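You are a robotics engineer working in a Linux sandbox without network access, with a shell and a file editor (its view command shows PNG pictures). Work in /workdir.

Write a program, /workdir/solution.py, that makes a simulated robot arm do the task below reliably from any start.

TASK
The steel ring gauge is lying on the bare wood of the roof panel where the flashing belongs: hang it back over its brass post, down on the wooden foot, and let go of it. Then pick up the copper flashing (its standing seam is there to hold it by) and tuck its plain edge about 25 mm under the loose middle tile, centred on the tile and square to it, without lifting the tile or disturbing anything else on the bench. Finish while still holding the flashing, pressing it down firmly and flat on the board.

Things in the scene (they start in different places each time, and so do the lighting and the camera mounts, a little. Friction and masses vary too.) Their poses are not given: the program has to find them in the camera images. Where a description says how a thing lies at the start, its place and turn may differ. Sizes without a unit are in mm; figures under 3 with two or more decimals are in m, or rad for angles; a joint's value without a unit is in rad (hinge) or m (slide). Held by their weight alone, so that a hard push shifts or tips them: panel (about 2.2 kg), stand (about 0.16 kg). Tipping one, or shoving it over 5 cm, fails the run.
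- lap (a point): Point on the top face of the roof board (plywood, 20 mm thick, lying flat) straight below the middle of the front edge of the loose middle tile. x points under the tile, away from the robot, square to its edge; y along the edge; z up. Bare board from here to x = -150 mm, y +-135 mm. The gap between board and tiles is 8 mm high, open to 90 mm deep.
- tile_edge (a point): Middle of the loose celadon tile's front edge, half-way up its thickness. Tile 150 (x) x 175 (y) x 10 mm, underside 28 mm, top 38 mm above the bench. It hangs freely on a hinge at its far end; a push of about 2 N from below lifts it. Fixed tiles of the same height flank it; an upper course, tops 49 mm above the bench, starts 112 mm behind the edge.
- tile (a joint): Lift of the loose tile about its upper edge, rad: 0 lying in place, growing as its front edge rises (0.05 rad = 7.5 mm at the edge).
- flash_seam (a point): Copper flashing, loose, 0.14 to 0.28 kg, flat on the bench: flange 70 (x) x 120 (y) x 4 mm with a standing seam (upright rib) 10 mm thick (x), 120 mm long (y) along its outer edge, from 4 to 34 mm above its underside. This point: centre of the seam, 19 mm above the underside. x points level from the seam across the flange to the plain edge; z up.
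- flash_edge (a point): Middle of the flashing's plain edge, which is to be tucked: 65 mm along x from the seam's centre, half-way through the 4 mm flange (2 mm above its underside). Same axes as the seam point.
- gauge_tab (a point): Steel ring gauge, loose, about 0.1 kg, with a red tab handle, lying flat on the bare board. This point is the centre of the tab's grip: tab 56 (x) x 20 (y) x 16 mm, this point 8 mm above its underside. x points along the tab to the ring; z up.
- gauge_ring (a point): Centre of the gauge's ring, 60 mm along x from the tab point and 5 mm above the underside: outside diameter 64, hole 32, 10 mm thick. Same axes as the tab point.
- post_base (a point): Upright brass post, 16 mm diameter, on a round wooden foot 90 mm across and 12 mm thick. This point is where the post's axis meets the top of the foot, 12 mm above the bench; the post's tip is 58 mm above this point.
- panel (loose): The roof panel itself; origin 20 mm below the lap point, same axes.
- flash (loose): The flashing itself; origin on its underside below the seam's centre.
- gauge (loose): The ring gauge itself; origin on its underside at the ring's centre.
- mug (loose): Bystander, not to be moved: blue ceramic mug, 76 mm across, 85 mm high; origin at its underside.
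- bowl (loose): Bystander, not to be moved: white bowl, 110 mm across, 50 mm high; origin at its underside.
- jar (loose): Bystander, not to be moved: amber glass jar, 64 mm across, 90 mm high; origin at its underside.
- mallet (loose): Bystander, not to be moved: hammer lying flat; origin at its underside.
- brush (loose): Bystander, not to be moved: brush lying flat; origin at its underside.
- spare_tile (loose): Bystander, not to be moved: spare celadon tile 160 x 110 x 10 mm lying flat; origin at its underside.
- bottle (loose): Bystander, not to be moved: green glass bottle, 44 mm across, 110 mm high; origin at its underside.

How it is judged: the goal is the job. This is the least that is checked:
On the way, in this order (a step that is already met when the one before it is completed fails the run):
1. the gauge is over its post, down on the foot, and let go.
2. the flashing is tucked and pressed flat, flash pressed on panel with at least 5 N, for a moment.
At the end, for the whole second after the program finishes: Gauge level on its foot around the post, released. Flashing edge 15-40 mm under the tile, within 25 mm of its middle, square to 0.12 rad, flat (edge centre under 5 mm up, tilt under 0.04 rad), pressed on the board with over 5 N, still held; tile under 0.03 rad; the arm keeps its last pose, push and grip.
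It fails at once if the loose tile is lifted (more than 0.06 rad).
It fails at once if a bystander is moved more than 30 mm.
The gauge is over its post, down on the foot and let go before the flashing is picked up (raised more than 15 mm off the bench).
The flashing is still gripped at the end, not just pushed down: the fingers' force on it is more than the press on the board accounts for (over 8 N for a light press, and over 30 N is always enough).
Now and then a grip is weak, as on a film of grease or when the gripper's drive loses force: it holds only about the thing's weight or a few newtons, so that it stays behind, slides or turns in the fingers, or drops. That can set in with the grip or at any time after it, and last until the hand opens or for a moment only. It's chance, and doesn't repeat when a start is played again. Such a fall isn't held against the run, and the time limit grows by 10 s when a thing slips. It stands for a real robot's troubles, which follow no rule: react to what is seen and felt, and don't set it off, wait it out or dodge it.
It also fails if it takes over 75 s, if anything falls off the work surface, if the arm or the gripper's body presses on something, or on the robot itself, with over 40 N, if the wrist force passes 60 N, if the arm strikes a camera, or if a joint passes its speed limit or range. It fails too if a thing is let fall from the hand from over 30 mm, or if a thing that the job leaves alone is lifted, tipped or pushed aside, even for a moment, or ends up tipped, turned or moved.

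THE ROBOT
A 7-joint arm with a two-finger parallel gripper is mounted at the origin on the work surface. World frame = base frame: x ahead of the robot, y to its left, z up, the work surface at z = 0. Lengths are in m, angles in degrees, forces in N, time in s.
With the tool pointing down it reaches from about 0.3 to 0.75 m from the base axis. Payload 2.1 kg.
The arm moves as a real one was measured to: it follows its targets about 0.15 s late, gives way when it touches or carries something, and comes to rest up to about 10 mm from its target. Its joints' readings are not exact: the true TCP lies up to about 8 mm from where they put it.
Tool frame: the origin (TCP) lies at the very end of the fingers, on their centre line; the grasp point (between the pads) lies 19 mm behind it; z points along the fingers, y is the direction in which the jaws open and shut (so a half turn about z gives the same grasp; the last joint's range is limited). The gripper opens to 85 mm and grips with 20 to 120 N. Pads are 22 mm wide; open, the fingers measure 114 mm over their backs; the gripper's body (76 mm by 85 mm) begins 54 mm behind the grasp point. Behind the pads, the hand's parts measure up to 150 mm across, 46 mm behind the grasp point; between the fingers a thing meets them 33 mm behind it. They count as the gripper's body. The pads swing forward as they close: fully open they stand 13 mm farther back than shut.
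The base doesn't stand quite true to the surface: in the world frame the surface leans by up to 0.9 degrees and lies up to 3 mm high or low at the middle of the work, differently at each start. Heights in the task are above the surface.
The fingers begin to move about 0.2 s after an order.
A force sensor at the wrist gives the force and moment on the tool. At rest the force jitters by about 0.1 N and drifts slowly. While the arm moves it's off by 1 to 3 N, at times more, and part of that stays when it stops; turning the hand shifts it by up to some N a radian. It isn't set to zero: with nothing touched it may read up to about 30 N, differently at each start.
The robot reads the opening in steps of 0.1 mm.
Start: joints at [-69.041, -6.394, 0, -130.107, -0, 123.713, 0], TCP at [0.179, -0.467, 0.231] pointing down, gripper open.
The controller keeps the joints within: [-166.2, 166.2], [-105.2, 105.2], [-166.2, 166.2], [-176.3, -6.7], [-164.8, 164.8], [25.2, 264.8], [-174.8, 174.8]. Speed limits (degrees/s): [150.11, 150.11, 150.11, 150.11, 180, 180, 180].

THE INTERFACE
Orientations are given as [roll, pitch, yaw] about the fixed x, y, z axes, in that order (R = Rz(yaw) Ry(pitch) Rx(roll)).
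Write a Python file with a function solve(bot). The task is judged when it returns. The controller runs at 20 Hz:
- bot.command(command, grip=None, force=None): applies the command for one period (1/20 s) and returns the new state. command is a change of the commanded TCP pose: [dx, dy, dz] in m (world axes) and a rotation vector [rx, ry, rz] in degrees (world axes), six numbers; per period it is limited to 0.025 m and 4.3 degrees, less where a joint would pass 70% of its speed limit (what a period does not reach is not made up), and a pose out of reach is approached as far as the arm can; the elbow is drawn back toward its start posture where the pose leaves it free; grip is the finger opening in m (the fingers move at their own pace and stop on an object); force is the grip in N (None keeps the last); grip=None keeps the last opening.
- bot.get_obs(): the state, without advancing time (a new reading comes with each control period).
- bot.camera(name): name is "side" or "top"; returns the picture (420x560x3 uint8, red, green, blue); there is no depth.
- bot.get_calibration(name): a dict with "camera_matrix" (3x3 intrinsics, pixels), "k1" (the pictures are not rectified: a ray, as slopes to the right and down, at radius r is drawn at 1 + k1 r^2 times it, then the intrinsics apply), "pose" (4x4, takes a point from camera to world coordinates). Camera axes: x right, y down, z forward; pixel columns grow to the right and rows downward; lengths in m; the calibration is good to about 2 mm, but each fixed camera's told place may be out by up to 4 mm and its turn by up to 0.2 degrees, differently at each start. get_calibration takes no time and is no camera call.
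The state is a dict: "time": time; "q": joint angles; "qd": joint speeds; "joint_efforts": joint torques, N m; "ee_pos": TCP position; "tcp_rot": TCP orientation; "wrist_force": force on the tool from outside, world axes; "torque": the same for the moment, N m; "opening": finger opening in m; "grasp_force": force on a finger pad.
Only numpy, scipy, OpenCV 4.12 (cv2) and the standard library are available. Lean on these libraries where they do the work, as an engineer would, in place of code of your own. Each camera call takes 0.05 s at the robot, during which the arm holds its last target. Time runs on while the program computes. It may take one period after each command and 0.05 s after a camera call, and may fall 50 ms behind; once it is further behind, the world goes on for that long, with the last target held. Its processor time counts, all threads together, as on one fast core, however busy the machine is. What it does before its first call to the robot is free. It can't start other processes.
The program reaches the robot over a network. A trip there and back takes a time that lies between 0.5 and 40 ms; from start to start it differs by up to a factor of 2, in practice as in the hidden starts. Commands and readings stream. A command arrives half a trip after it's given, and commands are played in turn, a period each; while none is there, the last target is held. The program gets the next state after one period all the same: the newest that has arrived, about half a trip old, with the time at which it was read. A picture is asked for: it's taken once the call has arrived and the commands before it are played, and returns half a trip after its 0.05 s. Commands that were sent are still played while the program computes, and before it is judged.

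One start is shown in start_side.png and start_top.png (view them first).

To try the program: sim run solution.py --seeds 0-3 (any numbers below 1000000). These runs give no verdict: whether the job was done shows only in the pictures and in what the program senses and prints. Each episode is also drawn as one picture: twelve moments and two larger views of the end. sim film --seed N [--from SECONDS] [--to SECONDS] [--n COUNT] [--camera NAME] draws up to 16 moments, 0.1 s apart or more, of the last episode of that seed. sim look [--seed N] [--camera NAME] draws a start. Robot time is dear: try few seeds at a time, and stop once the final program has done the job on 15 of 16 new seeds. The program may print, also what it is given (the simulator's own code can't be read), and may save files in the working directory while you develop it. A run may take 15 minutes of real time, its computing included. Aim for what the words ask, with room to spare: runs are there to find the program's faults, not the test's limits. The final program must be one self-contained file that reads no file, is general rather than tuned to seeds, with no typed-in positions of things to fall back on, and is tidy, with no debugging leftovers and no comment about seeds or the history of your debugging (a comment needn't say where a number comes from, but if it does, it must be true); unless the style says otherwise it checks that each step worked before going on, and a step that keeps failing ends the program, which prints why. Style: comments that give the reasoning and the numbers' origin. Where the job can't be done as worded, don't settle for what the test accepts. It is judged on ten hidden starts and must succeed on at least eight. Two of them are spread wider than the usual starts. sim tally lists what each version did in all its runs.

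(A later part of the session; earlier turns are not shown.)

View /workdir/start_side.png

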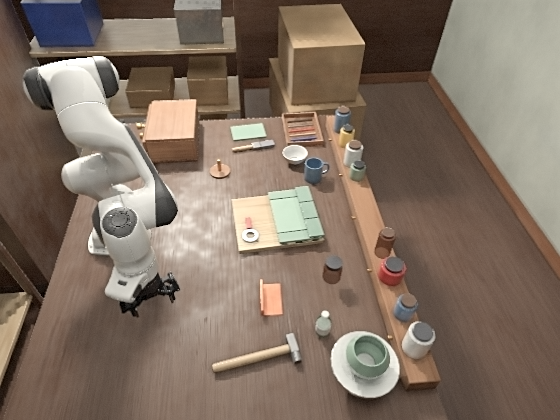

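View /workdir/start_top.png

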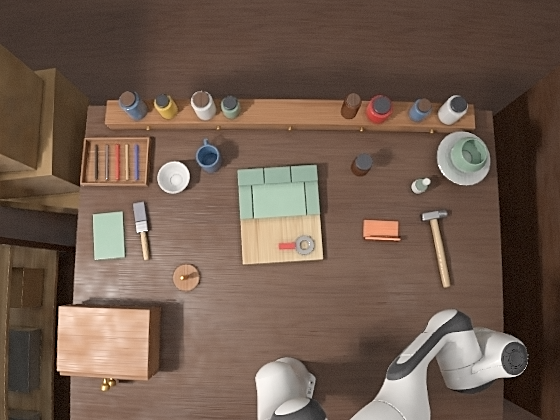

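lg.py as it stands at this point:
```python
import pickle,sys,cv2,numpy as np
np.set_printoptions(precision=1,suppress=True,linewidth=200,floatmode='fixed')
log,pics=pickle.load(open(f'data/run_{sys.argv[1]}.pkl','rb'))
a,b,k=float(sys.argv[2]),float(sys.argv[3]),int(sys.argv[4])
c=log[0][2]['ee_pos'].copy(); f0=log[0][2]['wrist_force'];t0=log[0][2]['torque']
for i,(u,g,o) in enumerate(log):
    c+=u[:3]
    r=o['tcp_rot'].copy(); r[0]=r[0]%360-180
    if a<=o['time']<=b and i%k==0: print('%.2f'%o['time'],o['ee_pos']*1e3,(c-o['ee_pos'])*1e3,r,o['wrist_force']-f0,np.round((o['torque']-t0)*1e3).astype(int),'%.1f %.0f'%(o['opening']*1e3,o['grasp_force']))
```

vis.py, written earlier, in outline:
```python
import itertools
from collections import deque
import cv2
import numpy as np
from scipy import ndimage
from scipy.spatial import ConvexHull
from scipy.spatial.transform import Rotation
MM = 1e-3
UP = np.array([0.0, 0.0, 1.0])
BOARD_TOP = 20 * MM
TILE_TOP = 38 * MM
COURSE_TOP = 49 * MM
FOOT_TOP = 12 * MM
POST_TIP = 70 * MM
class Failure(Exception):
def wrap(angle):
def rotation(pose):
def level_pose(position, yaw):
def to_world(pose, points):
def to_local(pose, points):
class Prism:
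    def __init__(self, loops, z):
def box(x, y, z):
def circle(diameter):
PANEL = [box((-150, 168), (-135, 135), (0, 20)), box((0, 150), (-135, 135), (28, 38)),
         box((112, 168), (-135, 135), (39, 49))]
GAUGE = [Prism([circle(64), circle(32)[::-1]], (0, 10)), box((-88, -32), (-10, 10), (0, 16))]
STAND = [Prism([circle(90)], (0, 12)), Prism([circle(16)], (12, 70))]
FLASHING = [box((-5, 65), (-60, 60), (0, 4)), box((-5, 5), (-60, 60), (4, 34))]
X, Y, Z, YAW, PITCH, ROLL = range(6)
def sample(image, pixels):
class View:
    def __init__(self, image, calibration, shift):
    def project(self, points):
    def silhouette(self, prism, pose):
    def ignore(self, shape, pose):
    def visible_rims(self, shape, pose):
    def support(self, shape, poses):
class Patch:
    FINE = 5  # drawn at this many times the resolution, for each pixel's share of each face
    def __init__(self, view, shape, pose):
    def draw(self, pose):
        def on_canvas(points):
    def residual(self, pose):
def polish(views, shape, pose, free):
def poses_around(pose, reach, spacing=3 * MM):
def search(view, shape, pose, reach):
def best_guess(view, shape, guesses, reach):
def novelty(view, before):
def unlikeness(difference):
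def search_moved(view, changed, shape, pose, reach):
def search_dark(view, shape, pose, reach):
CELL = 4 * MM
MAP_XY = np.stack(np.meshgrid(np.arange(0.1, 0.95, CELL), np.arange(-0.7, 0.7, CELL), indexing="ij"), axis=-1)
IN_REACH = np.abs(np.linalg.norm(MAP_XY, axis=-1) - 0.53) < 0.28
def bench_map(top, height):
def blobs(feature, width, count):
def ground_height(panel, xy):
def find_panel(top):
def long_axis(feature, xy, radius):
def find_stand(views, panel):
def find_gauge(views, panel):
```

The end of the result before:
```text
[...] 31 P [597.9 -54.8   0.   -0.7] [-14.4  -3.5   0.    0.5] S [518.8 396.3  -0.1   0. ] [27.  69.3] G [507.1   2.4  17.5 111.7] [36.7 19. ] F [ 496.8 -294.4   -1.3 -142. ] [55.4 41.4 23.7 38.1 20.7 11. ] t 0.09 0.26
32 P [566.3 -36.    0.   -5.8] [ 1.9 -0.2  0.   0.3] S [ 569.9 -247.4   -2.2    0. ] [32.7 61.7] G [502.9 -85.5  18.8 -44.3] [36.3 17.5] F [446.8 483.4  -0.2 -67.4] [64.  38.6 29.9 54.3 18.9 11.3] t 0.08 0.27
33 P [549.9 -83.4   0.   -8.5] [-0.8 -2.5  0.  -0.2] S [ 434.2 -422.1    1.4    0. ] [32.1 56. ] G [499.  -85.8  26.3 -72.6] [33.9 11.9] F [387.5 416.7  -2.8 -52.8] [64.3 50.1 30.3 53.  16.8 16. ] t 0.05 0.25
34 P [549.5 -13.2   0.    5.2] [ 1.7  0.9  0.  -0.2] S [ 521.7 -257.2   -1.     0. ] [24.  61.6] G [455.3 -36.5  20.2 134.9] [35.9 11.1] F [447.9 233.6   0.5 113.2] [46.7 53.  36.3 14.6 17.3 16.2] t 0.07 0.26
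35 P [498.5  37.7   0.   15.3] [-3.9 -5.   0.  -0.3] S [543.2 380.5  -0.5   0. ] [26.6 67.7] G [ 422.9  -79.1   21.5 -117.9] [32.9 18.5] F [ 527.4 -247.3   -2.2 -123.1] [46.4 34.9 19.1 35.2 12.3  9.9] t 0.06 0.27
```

```bash
cd /workdir; python3 lg.py 35212225 3.4 5.6 1; python3 - <<'E'
import pickle,cv2,numpy as np
d=pickle.load(open('data/s21.pkl','rb'))
a=np.hstack([cv2.resize(d['top'][0][170:320,90:288,::-1],None,fx=3,fy=3),cv2.resize(d['side'][0][100:250,150:344,::-1],None,fx=3,fy=3)])
cv2.imwrite('pics/a.png',np.vstack([a,cv2.imread('pics/fit1.png')]))
E
```

View /workdir/pics/a.png

```text
3.43 [ 425.2 -135.3   48.1] [-4.9  0.0  7.2] [-0.1 -0.4 10.0] [-0.7  0.9 -0.5] [ 39 -56  14] 52.0 0
3.48 [ 425.5 -135.5   48.6] [-5.9  0.5  7.0] [-0.2 -0.5 10.0] [-0.8  0.9 -0.5] [ 39 -58  21] 52.0 0
3.53 [ 425.7 -135.7   49.2] [-6.9  1.0  6.8] [-0.3 -0.5 10.0] [-0.4  0.9 -0.2] [ 41 -69  14] 52.0 0
3.58 [ 425.6 -135.7   49.7] [-7.6  1.3  6.5] [-0.3 -0.5 10.0] [-0.1  1.1 -0.2] [ 40 -64  19] 52.0 0
3.63 [ 425.4 -135.6   50.1] [-8.1  1.4  6.3] [-0.4 -0.5 10.0] [-0.3  1.1  0.0] [ 46 -70  23] 52.0 0
3.68 [ 424.8 -135.5   50.3] [-8.2  1.5  6.2] [-0.4 -0.5 10.0] [-0.5  1.0 -0.3] [ 50 -70  26] 52.0 0
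3.73 [ 424.2 -135.3   50.5] [-8.1  1.6  4.9] [-0.5 -0.5 10.0] [-0.4  0.7 -0.4] [ 63 -51   9] 52.0 0
3.78 [ 423.5 -135.2   50.7] [-7.9  1.7  3.6] [-0.5 -0.5 10.0] [-0.3  0.9 -0.3] [ 55 -60  16] 52.0 0
3.83 [ 422.8 -135.1   50.7] [-7.5  1.8  2.5] [-0.5 -0.4 10.0] [-0.3  0.9 -0.1] [ 48 -71  13] 52.0 0
3.88 [ 422.1 -135.0   50.4] [-7.0  1.9  1.2] [-0.5 -0.4 10.0] [-0.3  1.0  0.1] [ 56 -70  10] 52.0 0
3.93 [ 421.1 -134.9   49.9] [-6.2  1.9  0.2] [-0.5 -0.3 10.0] [-0.2  1.0 -0.1] [ 58 -64  14] 52.0 0
3.98 [ 420.2 -134.7   49.3] [-5.3  1.8 -0.8] [-0.5 -0.2 10.0] [-0.2  1.1 -0.1] [ 54 -67  12] 52.0 0
4.03 [ 419.2 -134.5   48.8] [-4.2  1.8 -1.9] [-0.4 -0.1 10.0] [-0.4  1.2  0.0] [ 63 -43  14] 52.0 0
4.08 [ 418.2 -134.3   48.2] [-3.0  1.7 -3.1] [-0.4 -0.0 10.0] [-0.2  1.3 -0.2] [ 53 -59   0] 52.0 0
4.13 [ 417.4 -134.1   47.7] [-1.8  1.5 -4.4] [-0.4  0.1  9.9] [-0.3  1.0 -0.2] [ 68 -63   8] 52.0 0
4.18 [ 416.6 -133.9   47.2] [-0.5  1.4 -5.9] [-0.3  0.1  9.9] [-0.3  1.3 -0.1] [ 49 -67   5] 52.0 0
4.23 [ 415.8 -133.7   46.7] [ 0.7  1.2 -7.5] [-0.3  0.2  9.9] [-0.3  1.1  0.2] [ 53 -59  11] 52.0 0
4.28 [ 415.3 -133.5   46.0] [ 1.9  0.9 -8.8] [-0.3  0.3  9.9] [-0.6  1.1  0.2] [ 60 -62  12] 52.0 0
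4.33 [ 414.6 -133.2   44.9] [ 3.2  0.5 -9.9] [-0.2  0.4  9.9] [-0.6  1.3  0.3] [ 57 -57  10] 52.0 0
4.38 [ 413.7 -132.8   43.3] [  4.9   0.0 -10.5] [-0.1  0.6  9.9] [-0.2  1.3  0.2] [ 55 -94  14] 52.0 0
4.43 [ 412.5 -132.3   41.5] [  7.0  -0.6 -10.7] [0.0 0.8 9.9] [-0.5  1.4 -0.1] [ 46 -73  15] 52.0 0
4.48 [ 411.7 -131.9   39.4] [  8.8  -1.2 -10.5] [0.2 1.0 9.8] [-0.5  1.4 -0.0] [ 48 -64  11] 52.0 0
4.53 [ 411.6 -131.7   37.4] [ 10.1  -1.7 -10.3] [0.2 1.0 9.8] [-0.7  1.0  0.3] [ 52 -72  11] 52.0 0
4.58 [ 412.0 -131.7   35.3] [10.8 -1.9 -9.9] [0.2 0.9 9.8] [-0.7  1.4  0.0] [ 58 -70  14] 52.0 0
4.63 [ 412.8 -131.8   33.4] [10.8 -2.1 -9.5] [0.3 0.8 9.8] [-0.6  1.2  0.1] [ 44 -76  21] 52.0 0
4.68 [ 413.9 -132.0   31.5] [10.5 -2.1 -9.2] [0.2 0.7 9.8] [-0.4  1.0  0.2] [ 44 -80  17] 52.0 0
4.73 [ 415.0 -132.2   29.7] [10.0 -2.0 -8.8] [0.2 0.6 9.8] [-0.3  0.5 -0.3] [ 49 -80  17] 52.0 0
4.78 [ 416.1 -132.5   27.9] [ 9.3 -1.9 -8.4] [0.2 0.5 9.7] [-0.3  0.7  0.0] [ 47 -84  15] 52.0 0
4.83 [ 417.1 -132.6   26.2] [ 8.7 -1.9 -8.0] [0.2 0.4 9.7] [-0.4  1.0 -0.0] [ 36 -79  17] 52.0 0
4.88 [ 417.9 -132.8   24.5] [ 8.1 -1.8 -7.7] [0.2 0.3 9.7] [-0.4  1.2  0.3] [ 46 -79   8] 52.0 0
4.93 [ 418.5 -132.9   23.0] [ 7.6 -1.8 -7.4] [0.2 0.2 9.7] [-0.6  1.2  0.1] [ 40 -65  20] 52.0 0
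4.98 [ 419.0 -133.1   21.8] [ 7.2 -1.6 -7.4] [0.2 0.2 9.7] [-9.6  4.4 24.4] [ 406 2513 -213] 52.0 13
5.03 [ 419.1 -133.1   21.9] [ 1.0 -0.6  8.2] [0.2 0.2 9.5] [-5.1  1.8 10.4] [ -43 1228  -89] 52.0 5
5.08 [ 419.1 -133.1   21.9] [ 1.1 -0.7  8.8] [0.2 0.2 9.5] [-4.8  2.2  9.8] [  71 1091  -79] 52.0 5
5.13 [ 419.4 -133.2   22.3] [ 1.0 -0.6  9.1] [0.1 0.2 9.5] [-0.4  1.1 -0.1] [ 48 -98  10] 52.0 0
5.18 [ 420.0 -133.5   23.2] [ 0.4 -0.3  8.7] [0.1 0.1 9.5] [-0.6  1.2 -0.3] [ 47 -78  14] 52.0 0
5.23 [ 420.7 -133.9   24.4] [-0.4  0.1  7.9] [-0.0 -0.1  9.5] [-0.2  1.0 -0.2] [ 44 -84  16] 52.0 0
5.28 [ 421.4 -134.4   25.6] [-1.3  0.7  6.8] [-0.1 -0.2  9.5] [-0.3  0.9 -0.2] [ 53 -64  20] 52.0 0
5.33 [ 422.1 -134.9   26.7] [-2.3  1.3  5.7] [-0.2 -0.3  9.5] [-0.3  0.7 -0.1] [ 50 -56  18] 52.0 0
5.38 [ 422.6 -135.1   27.5] [-3.2  1.8  4.7] [-0.3 -0.4  9.5] [-0.4  0.9 -0.0] [ 42 -59  20] 52.0 0
5.43 [ 422.9 -135.2   28.0] [-3.9  2.1  4.1] [-0.3 -0.4  9.5] [-0.2  1.0 -0.2] [ 41 -74  12] 52.0 0
5.48 [ 422.9 -135.1   28.0] [-4.3  2.3  3.8] [-0.3 -0.4  9.5] [-0.4  1.0 -0.1] [ 47 -67  14] 52.0 0
5.53 [ 422.6 -135.0   27.9] [-4.4  2.3  3.8] [-0.3 -0.4  9.5] [-0.4  0.9 -0.0] [ 51 -70  20] 48.4 0
5.58 [ 422.2 -134.7   27.6] [-3.6  1.8  4.2] [-0.3 -0.4  9.6] [-0.3  1.0 -0.1] [ 57 -68   4] 41.2 0
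```

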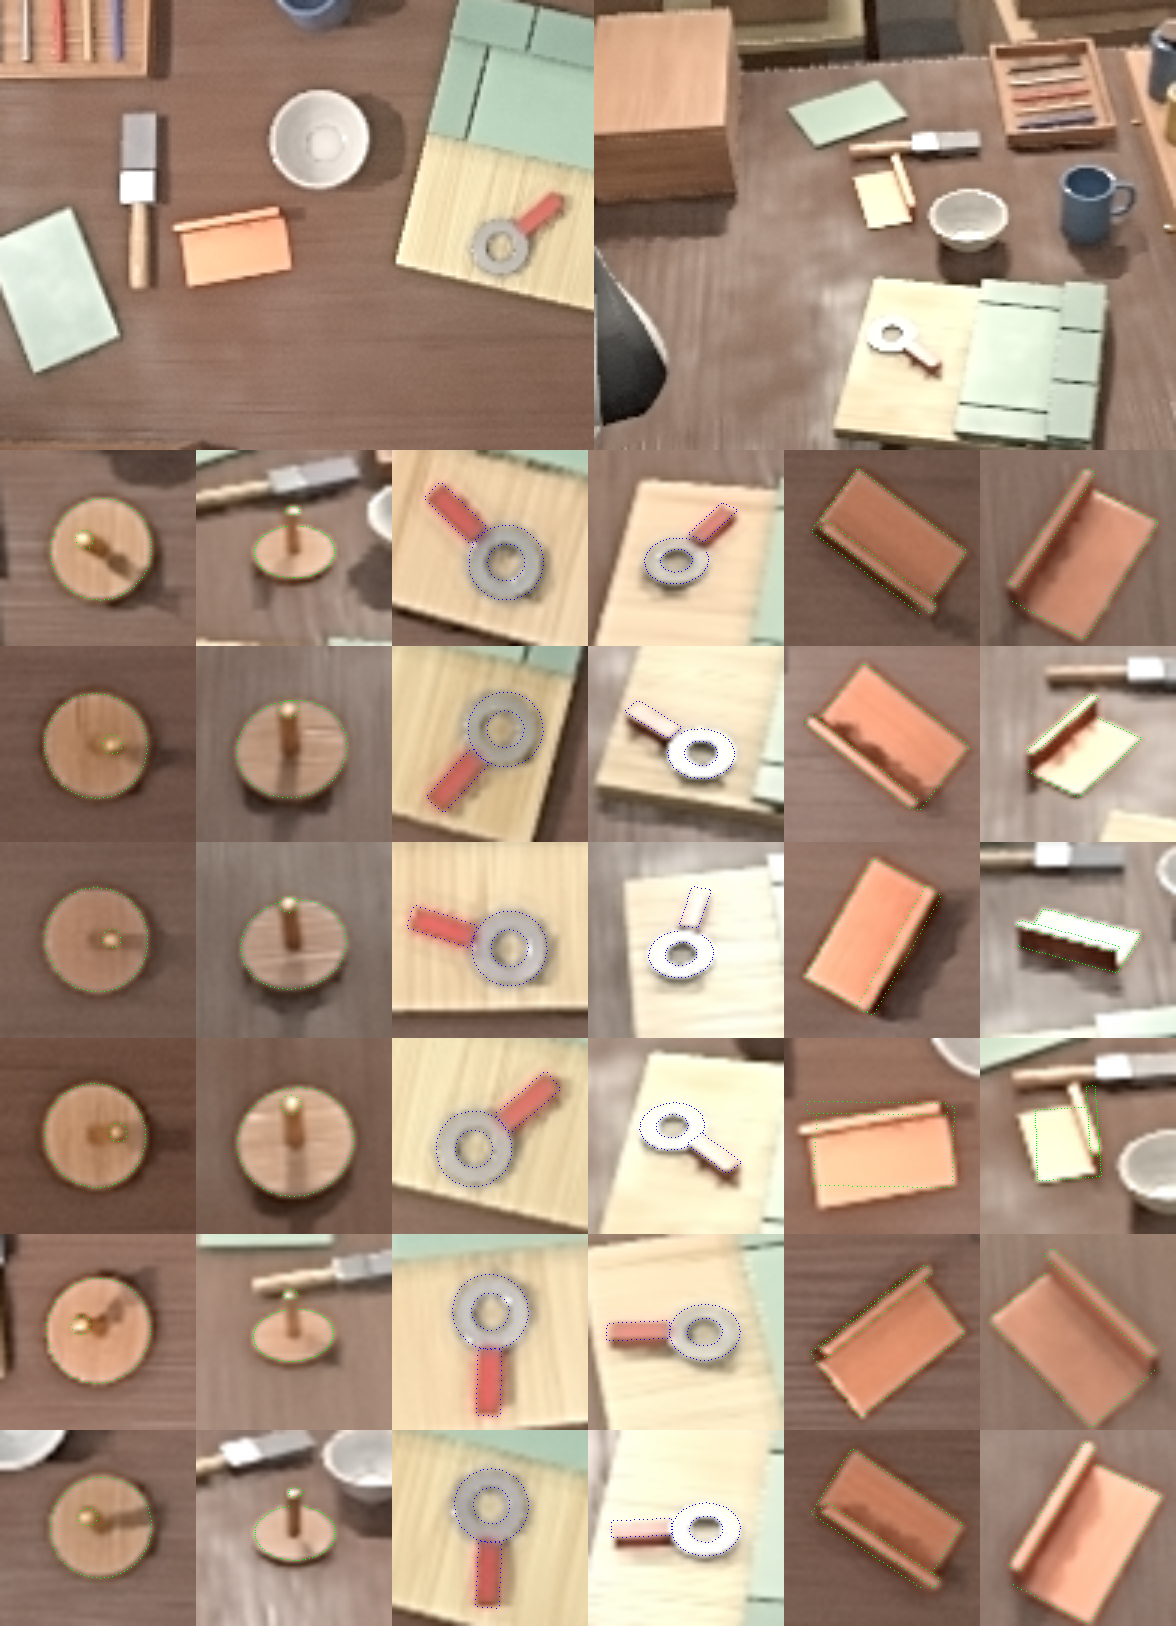

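```bash
cd /workdir; cat > t6.py <<'E'
import pickle,glob
from vis import *
np.set_printoptions(precision=3,suppress=True,linewidth=200)
a=[0,0,0,.0825,-.0825,0,.088];d=[.333,0,.316,0,.384,0,.281];al=np.array([0,-1,1,1,-1,1,1])*np.pi/2
def jac(q):
    T=np.eye(4);Z=[];O=[]
    for i in range(7):
        c,s,ca,sa=np.cos(q[i]),np.sin(q[i]),np.cos(al[i]),np.sin(al[i])
        T=T@np.array([[c,-s,0,a[i]],[s*ca,c*ca,-sa,-d[i]*sa],[s*sa,c*sa,ca,d[i]*ca],[0,0,0,1]]);Z.append(T[:3,2]);O.append(T[:3,3])
    Z=np.array(Z);return np.vstack([np.cross(Z,T[:3,3]-np.array(O)).T,Z.T])
for tag in('35212225','31643715','33860257','34286663','33044749'):
    log,_=pickle.load(open(f'data/run_{tag}.pkl','rb'))
    c=np.array([.17885,-.46693,.2312]);R=Rotation.from_euler('xyz',[180,0,-69.04],degrees=True);E=[];V=[];F=[]
    for u,g,o in log:
        c=c+u[:3];R=Rotation.from_rotvec(u[3:],degrees=True)*R
        e=np.r_[c-o['ee_pos'],(R*Rotation.from_euler('xyz',o['tcp_rot'],degrees=True).inv()).as_rotvec()]
        E.append(np.degrees(np.linalg.pinv(jac(np.radians(o['q'])))@e));V.append(o['qd']);F.append(o['time'])
    E,V,F=np.array(E),np.array(V),np.array(F); out=[]
    for j in range(7):
        k=(abs(V[:,j])>.6)&(abs(V).max(1)<15)&(F<27)
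        A=np.c_[V[k,j],np.sign(V[k,j]),np.ones(k.sum())];s=np.linalg.lstsq(A,E[k,j],rcond=None)[0];out.append([*s,(A@s-E[k,j]).std()])
    print(np.array(out).T)
    if tag=='35212225':
        for i in np.where((F>2.9)&(F<5))[0][::2]: print(F[i],E[i,1::2],V[i,1::2])
E
python3 t6.py
```

```text
[[ 0.088  0.186  0.071  0.322  0.073  0.183  0.071]
 [-0.267  1.167 -0.229  0.185  1.161  1.505  1.737]
 [ 0.1   -0.412 -0.057 -0.144  0.509 -0.153 -0.675]
 [ 0.408  0.817  0.488  0.547  0.706  0.766  0.67 ]]
2.9333 [-0.34   0.18   0.605] [ 0.287  3.41  -0.121]
3.0333 [-0.679 -0.224  0.361] [ 0.097  2.205 -0.092]
3.1333 [-1.023 -0.518  0.115] [-0.021  0.332 -0.053]
3.2333 [-1.366 -0.691 -0.125] [-0.142  0.035 -0.087]
3.3333 [-1.662 -0.856 -0.366] [-0.862 -0.049 -0.003]
3.4333 [-1.852 -1.017 -0.605] [-1.594  0.085  0.029]
3.5333 [-1.946 -1.154 -0.853] [-2.035 -0.696  0.001]
3.6333 [-1.943 -1.16  -1.099] [-2.346 -2.015 -0.084]
3.7333 [-1.655 -1.008 -1.148] [-2.422 -2.394 -0.116]
3.8333 [-1.131 -0.793 -0.975] [-1.419 -2.093  0.11 ]
3.9333 [-0.605 -0.572 -0.67 ] [-0.041 -2.013 -0.021]
4.0333 [-0.026 -0.303 -0.262] [ 0.033 -1.878 -0.067]
4.1333 [0.65  0.008 0.246] [-0.031 -1.585 -0.089]
4.2333 [1.415 0.325 0.855] [ 0.81  -0.898 -0.042]
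4.3333 [2.053 0.55  1.557] [3.488 0.048 0.055]
4.4333 [2.453 0.753 2.344] [5.457 0.007 0.839]
4.5333 [2.626 0.956 2.792] [7.242 0.759 6.499]
4.6333 [2.565 1.031 2.771] [8.356 2.228 8.187]
4.7333 [2.351 0.94  2.595] [8.28  2.783 7.476]
4.8333 [2.084 0.776 2.433] [7.389 2.558 6.385]
4.9333 [1.865 0.632 2.323] [6.049 1.648 5.369]
[[ 0.143  0.165  0.121  0.284  0.189  0.12   0.271]
 [-0.318  1.051 -0.379  0.512  0.48   1.589  0.543]
 [-0.346 -0.332  0.335 -0.181 -0.164 -0.154  0.241]
 [ 0.426  0.74   0.289  0.662  0.647  0.586  0.554]]
[[ 0.151  0.183  0.152  0.205  0.113  0.158  0.248]
 [-0.38   0.892 -0.437  0.618  0.875  1.356  0.738]
 [-0.285 -0.411  0.342 -0.115 -0.469 -0.027  0.382]
 [ 0.399  0.648  0.273  0.561  0.578  0.709  0.445]]
[[ 0.176  0.171  0.115  0.39   0.008  0.114  0.195]
 [-0.492  0.987 -0.461  0.413  0.642  1.578  0.529]
 [-0.256 -0.225  0.22  -0.154 -0.255  0.011  0.207]
 [ 0.388  0.673  0.282  0.873  0.462  0.716  0.639]]
[[ 0.151  0.214  0.137  0.286  0.231  0.207  0.339]
 [-0.323  0.94  -0.367  0.177  0.6    1.351  0.649]
 [ 0.014 -0.546 -0.015 -0.388  0.435 -0.156 -0.231]
 [ 0.518  0.828  0.359  0.922  0.371  0.732  0.583]]
```

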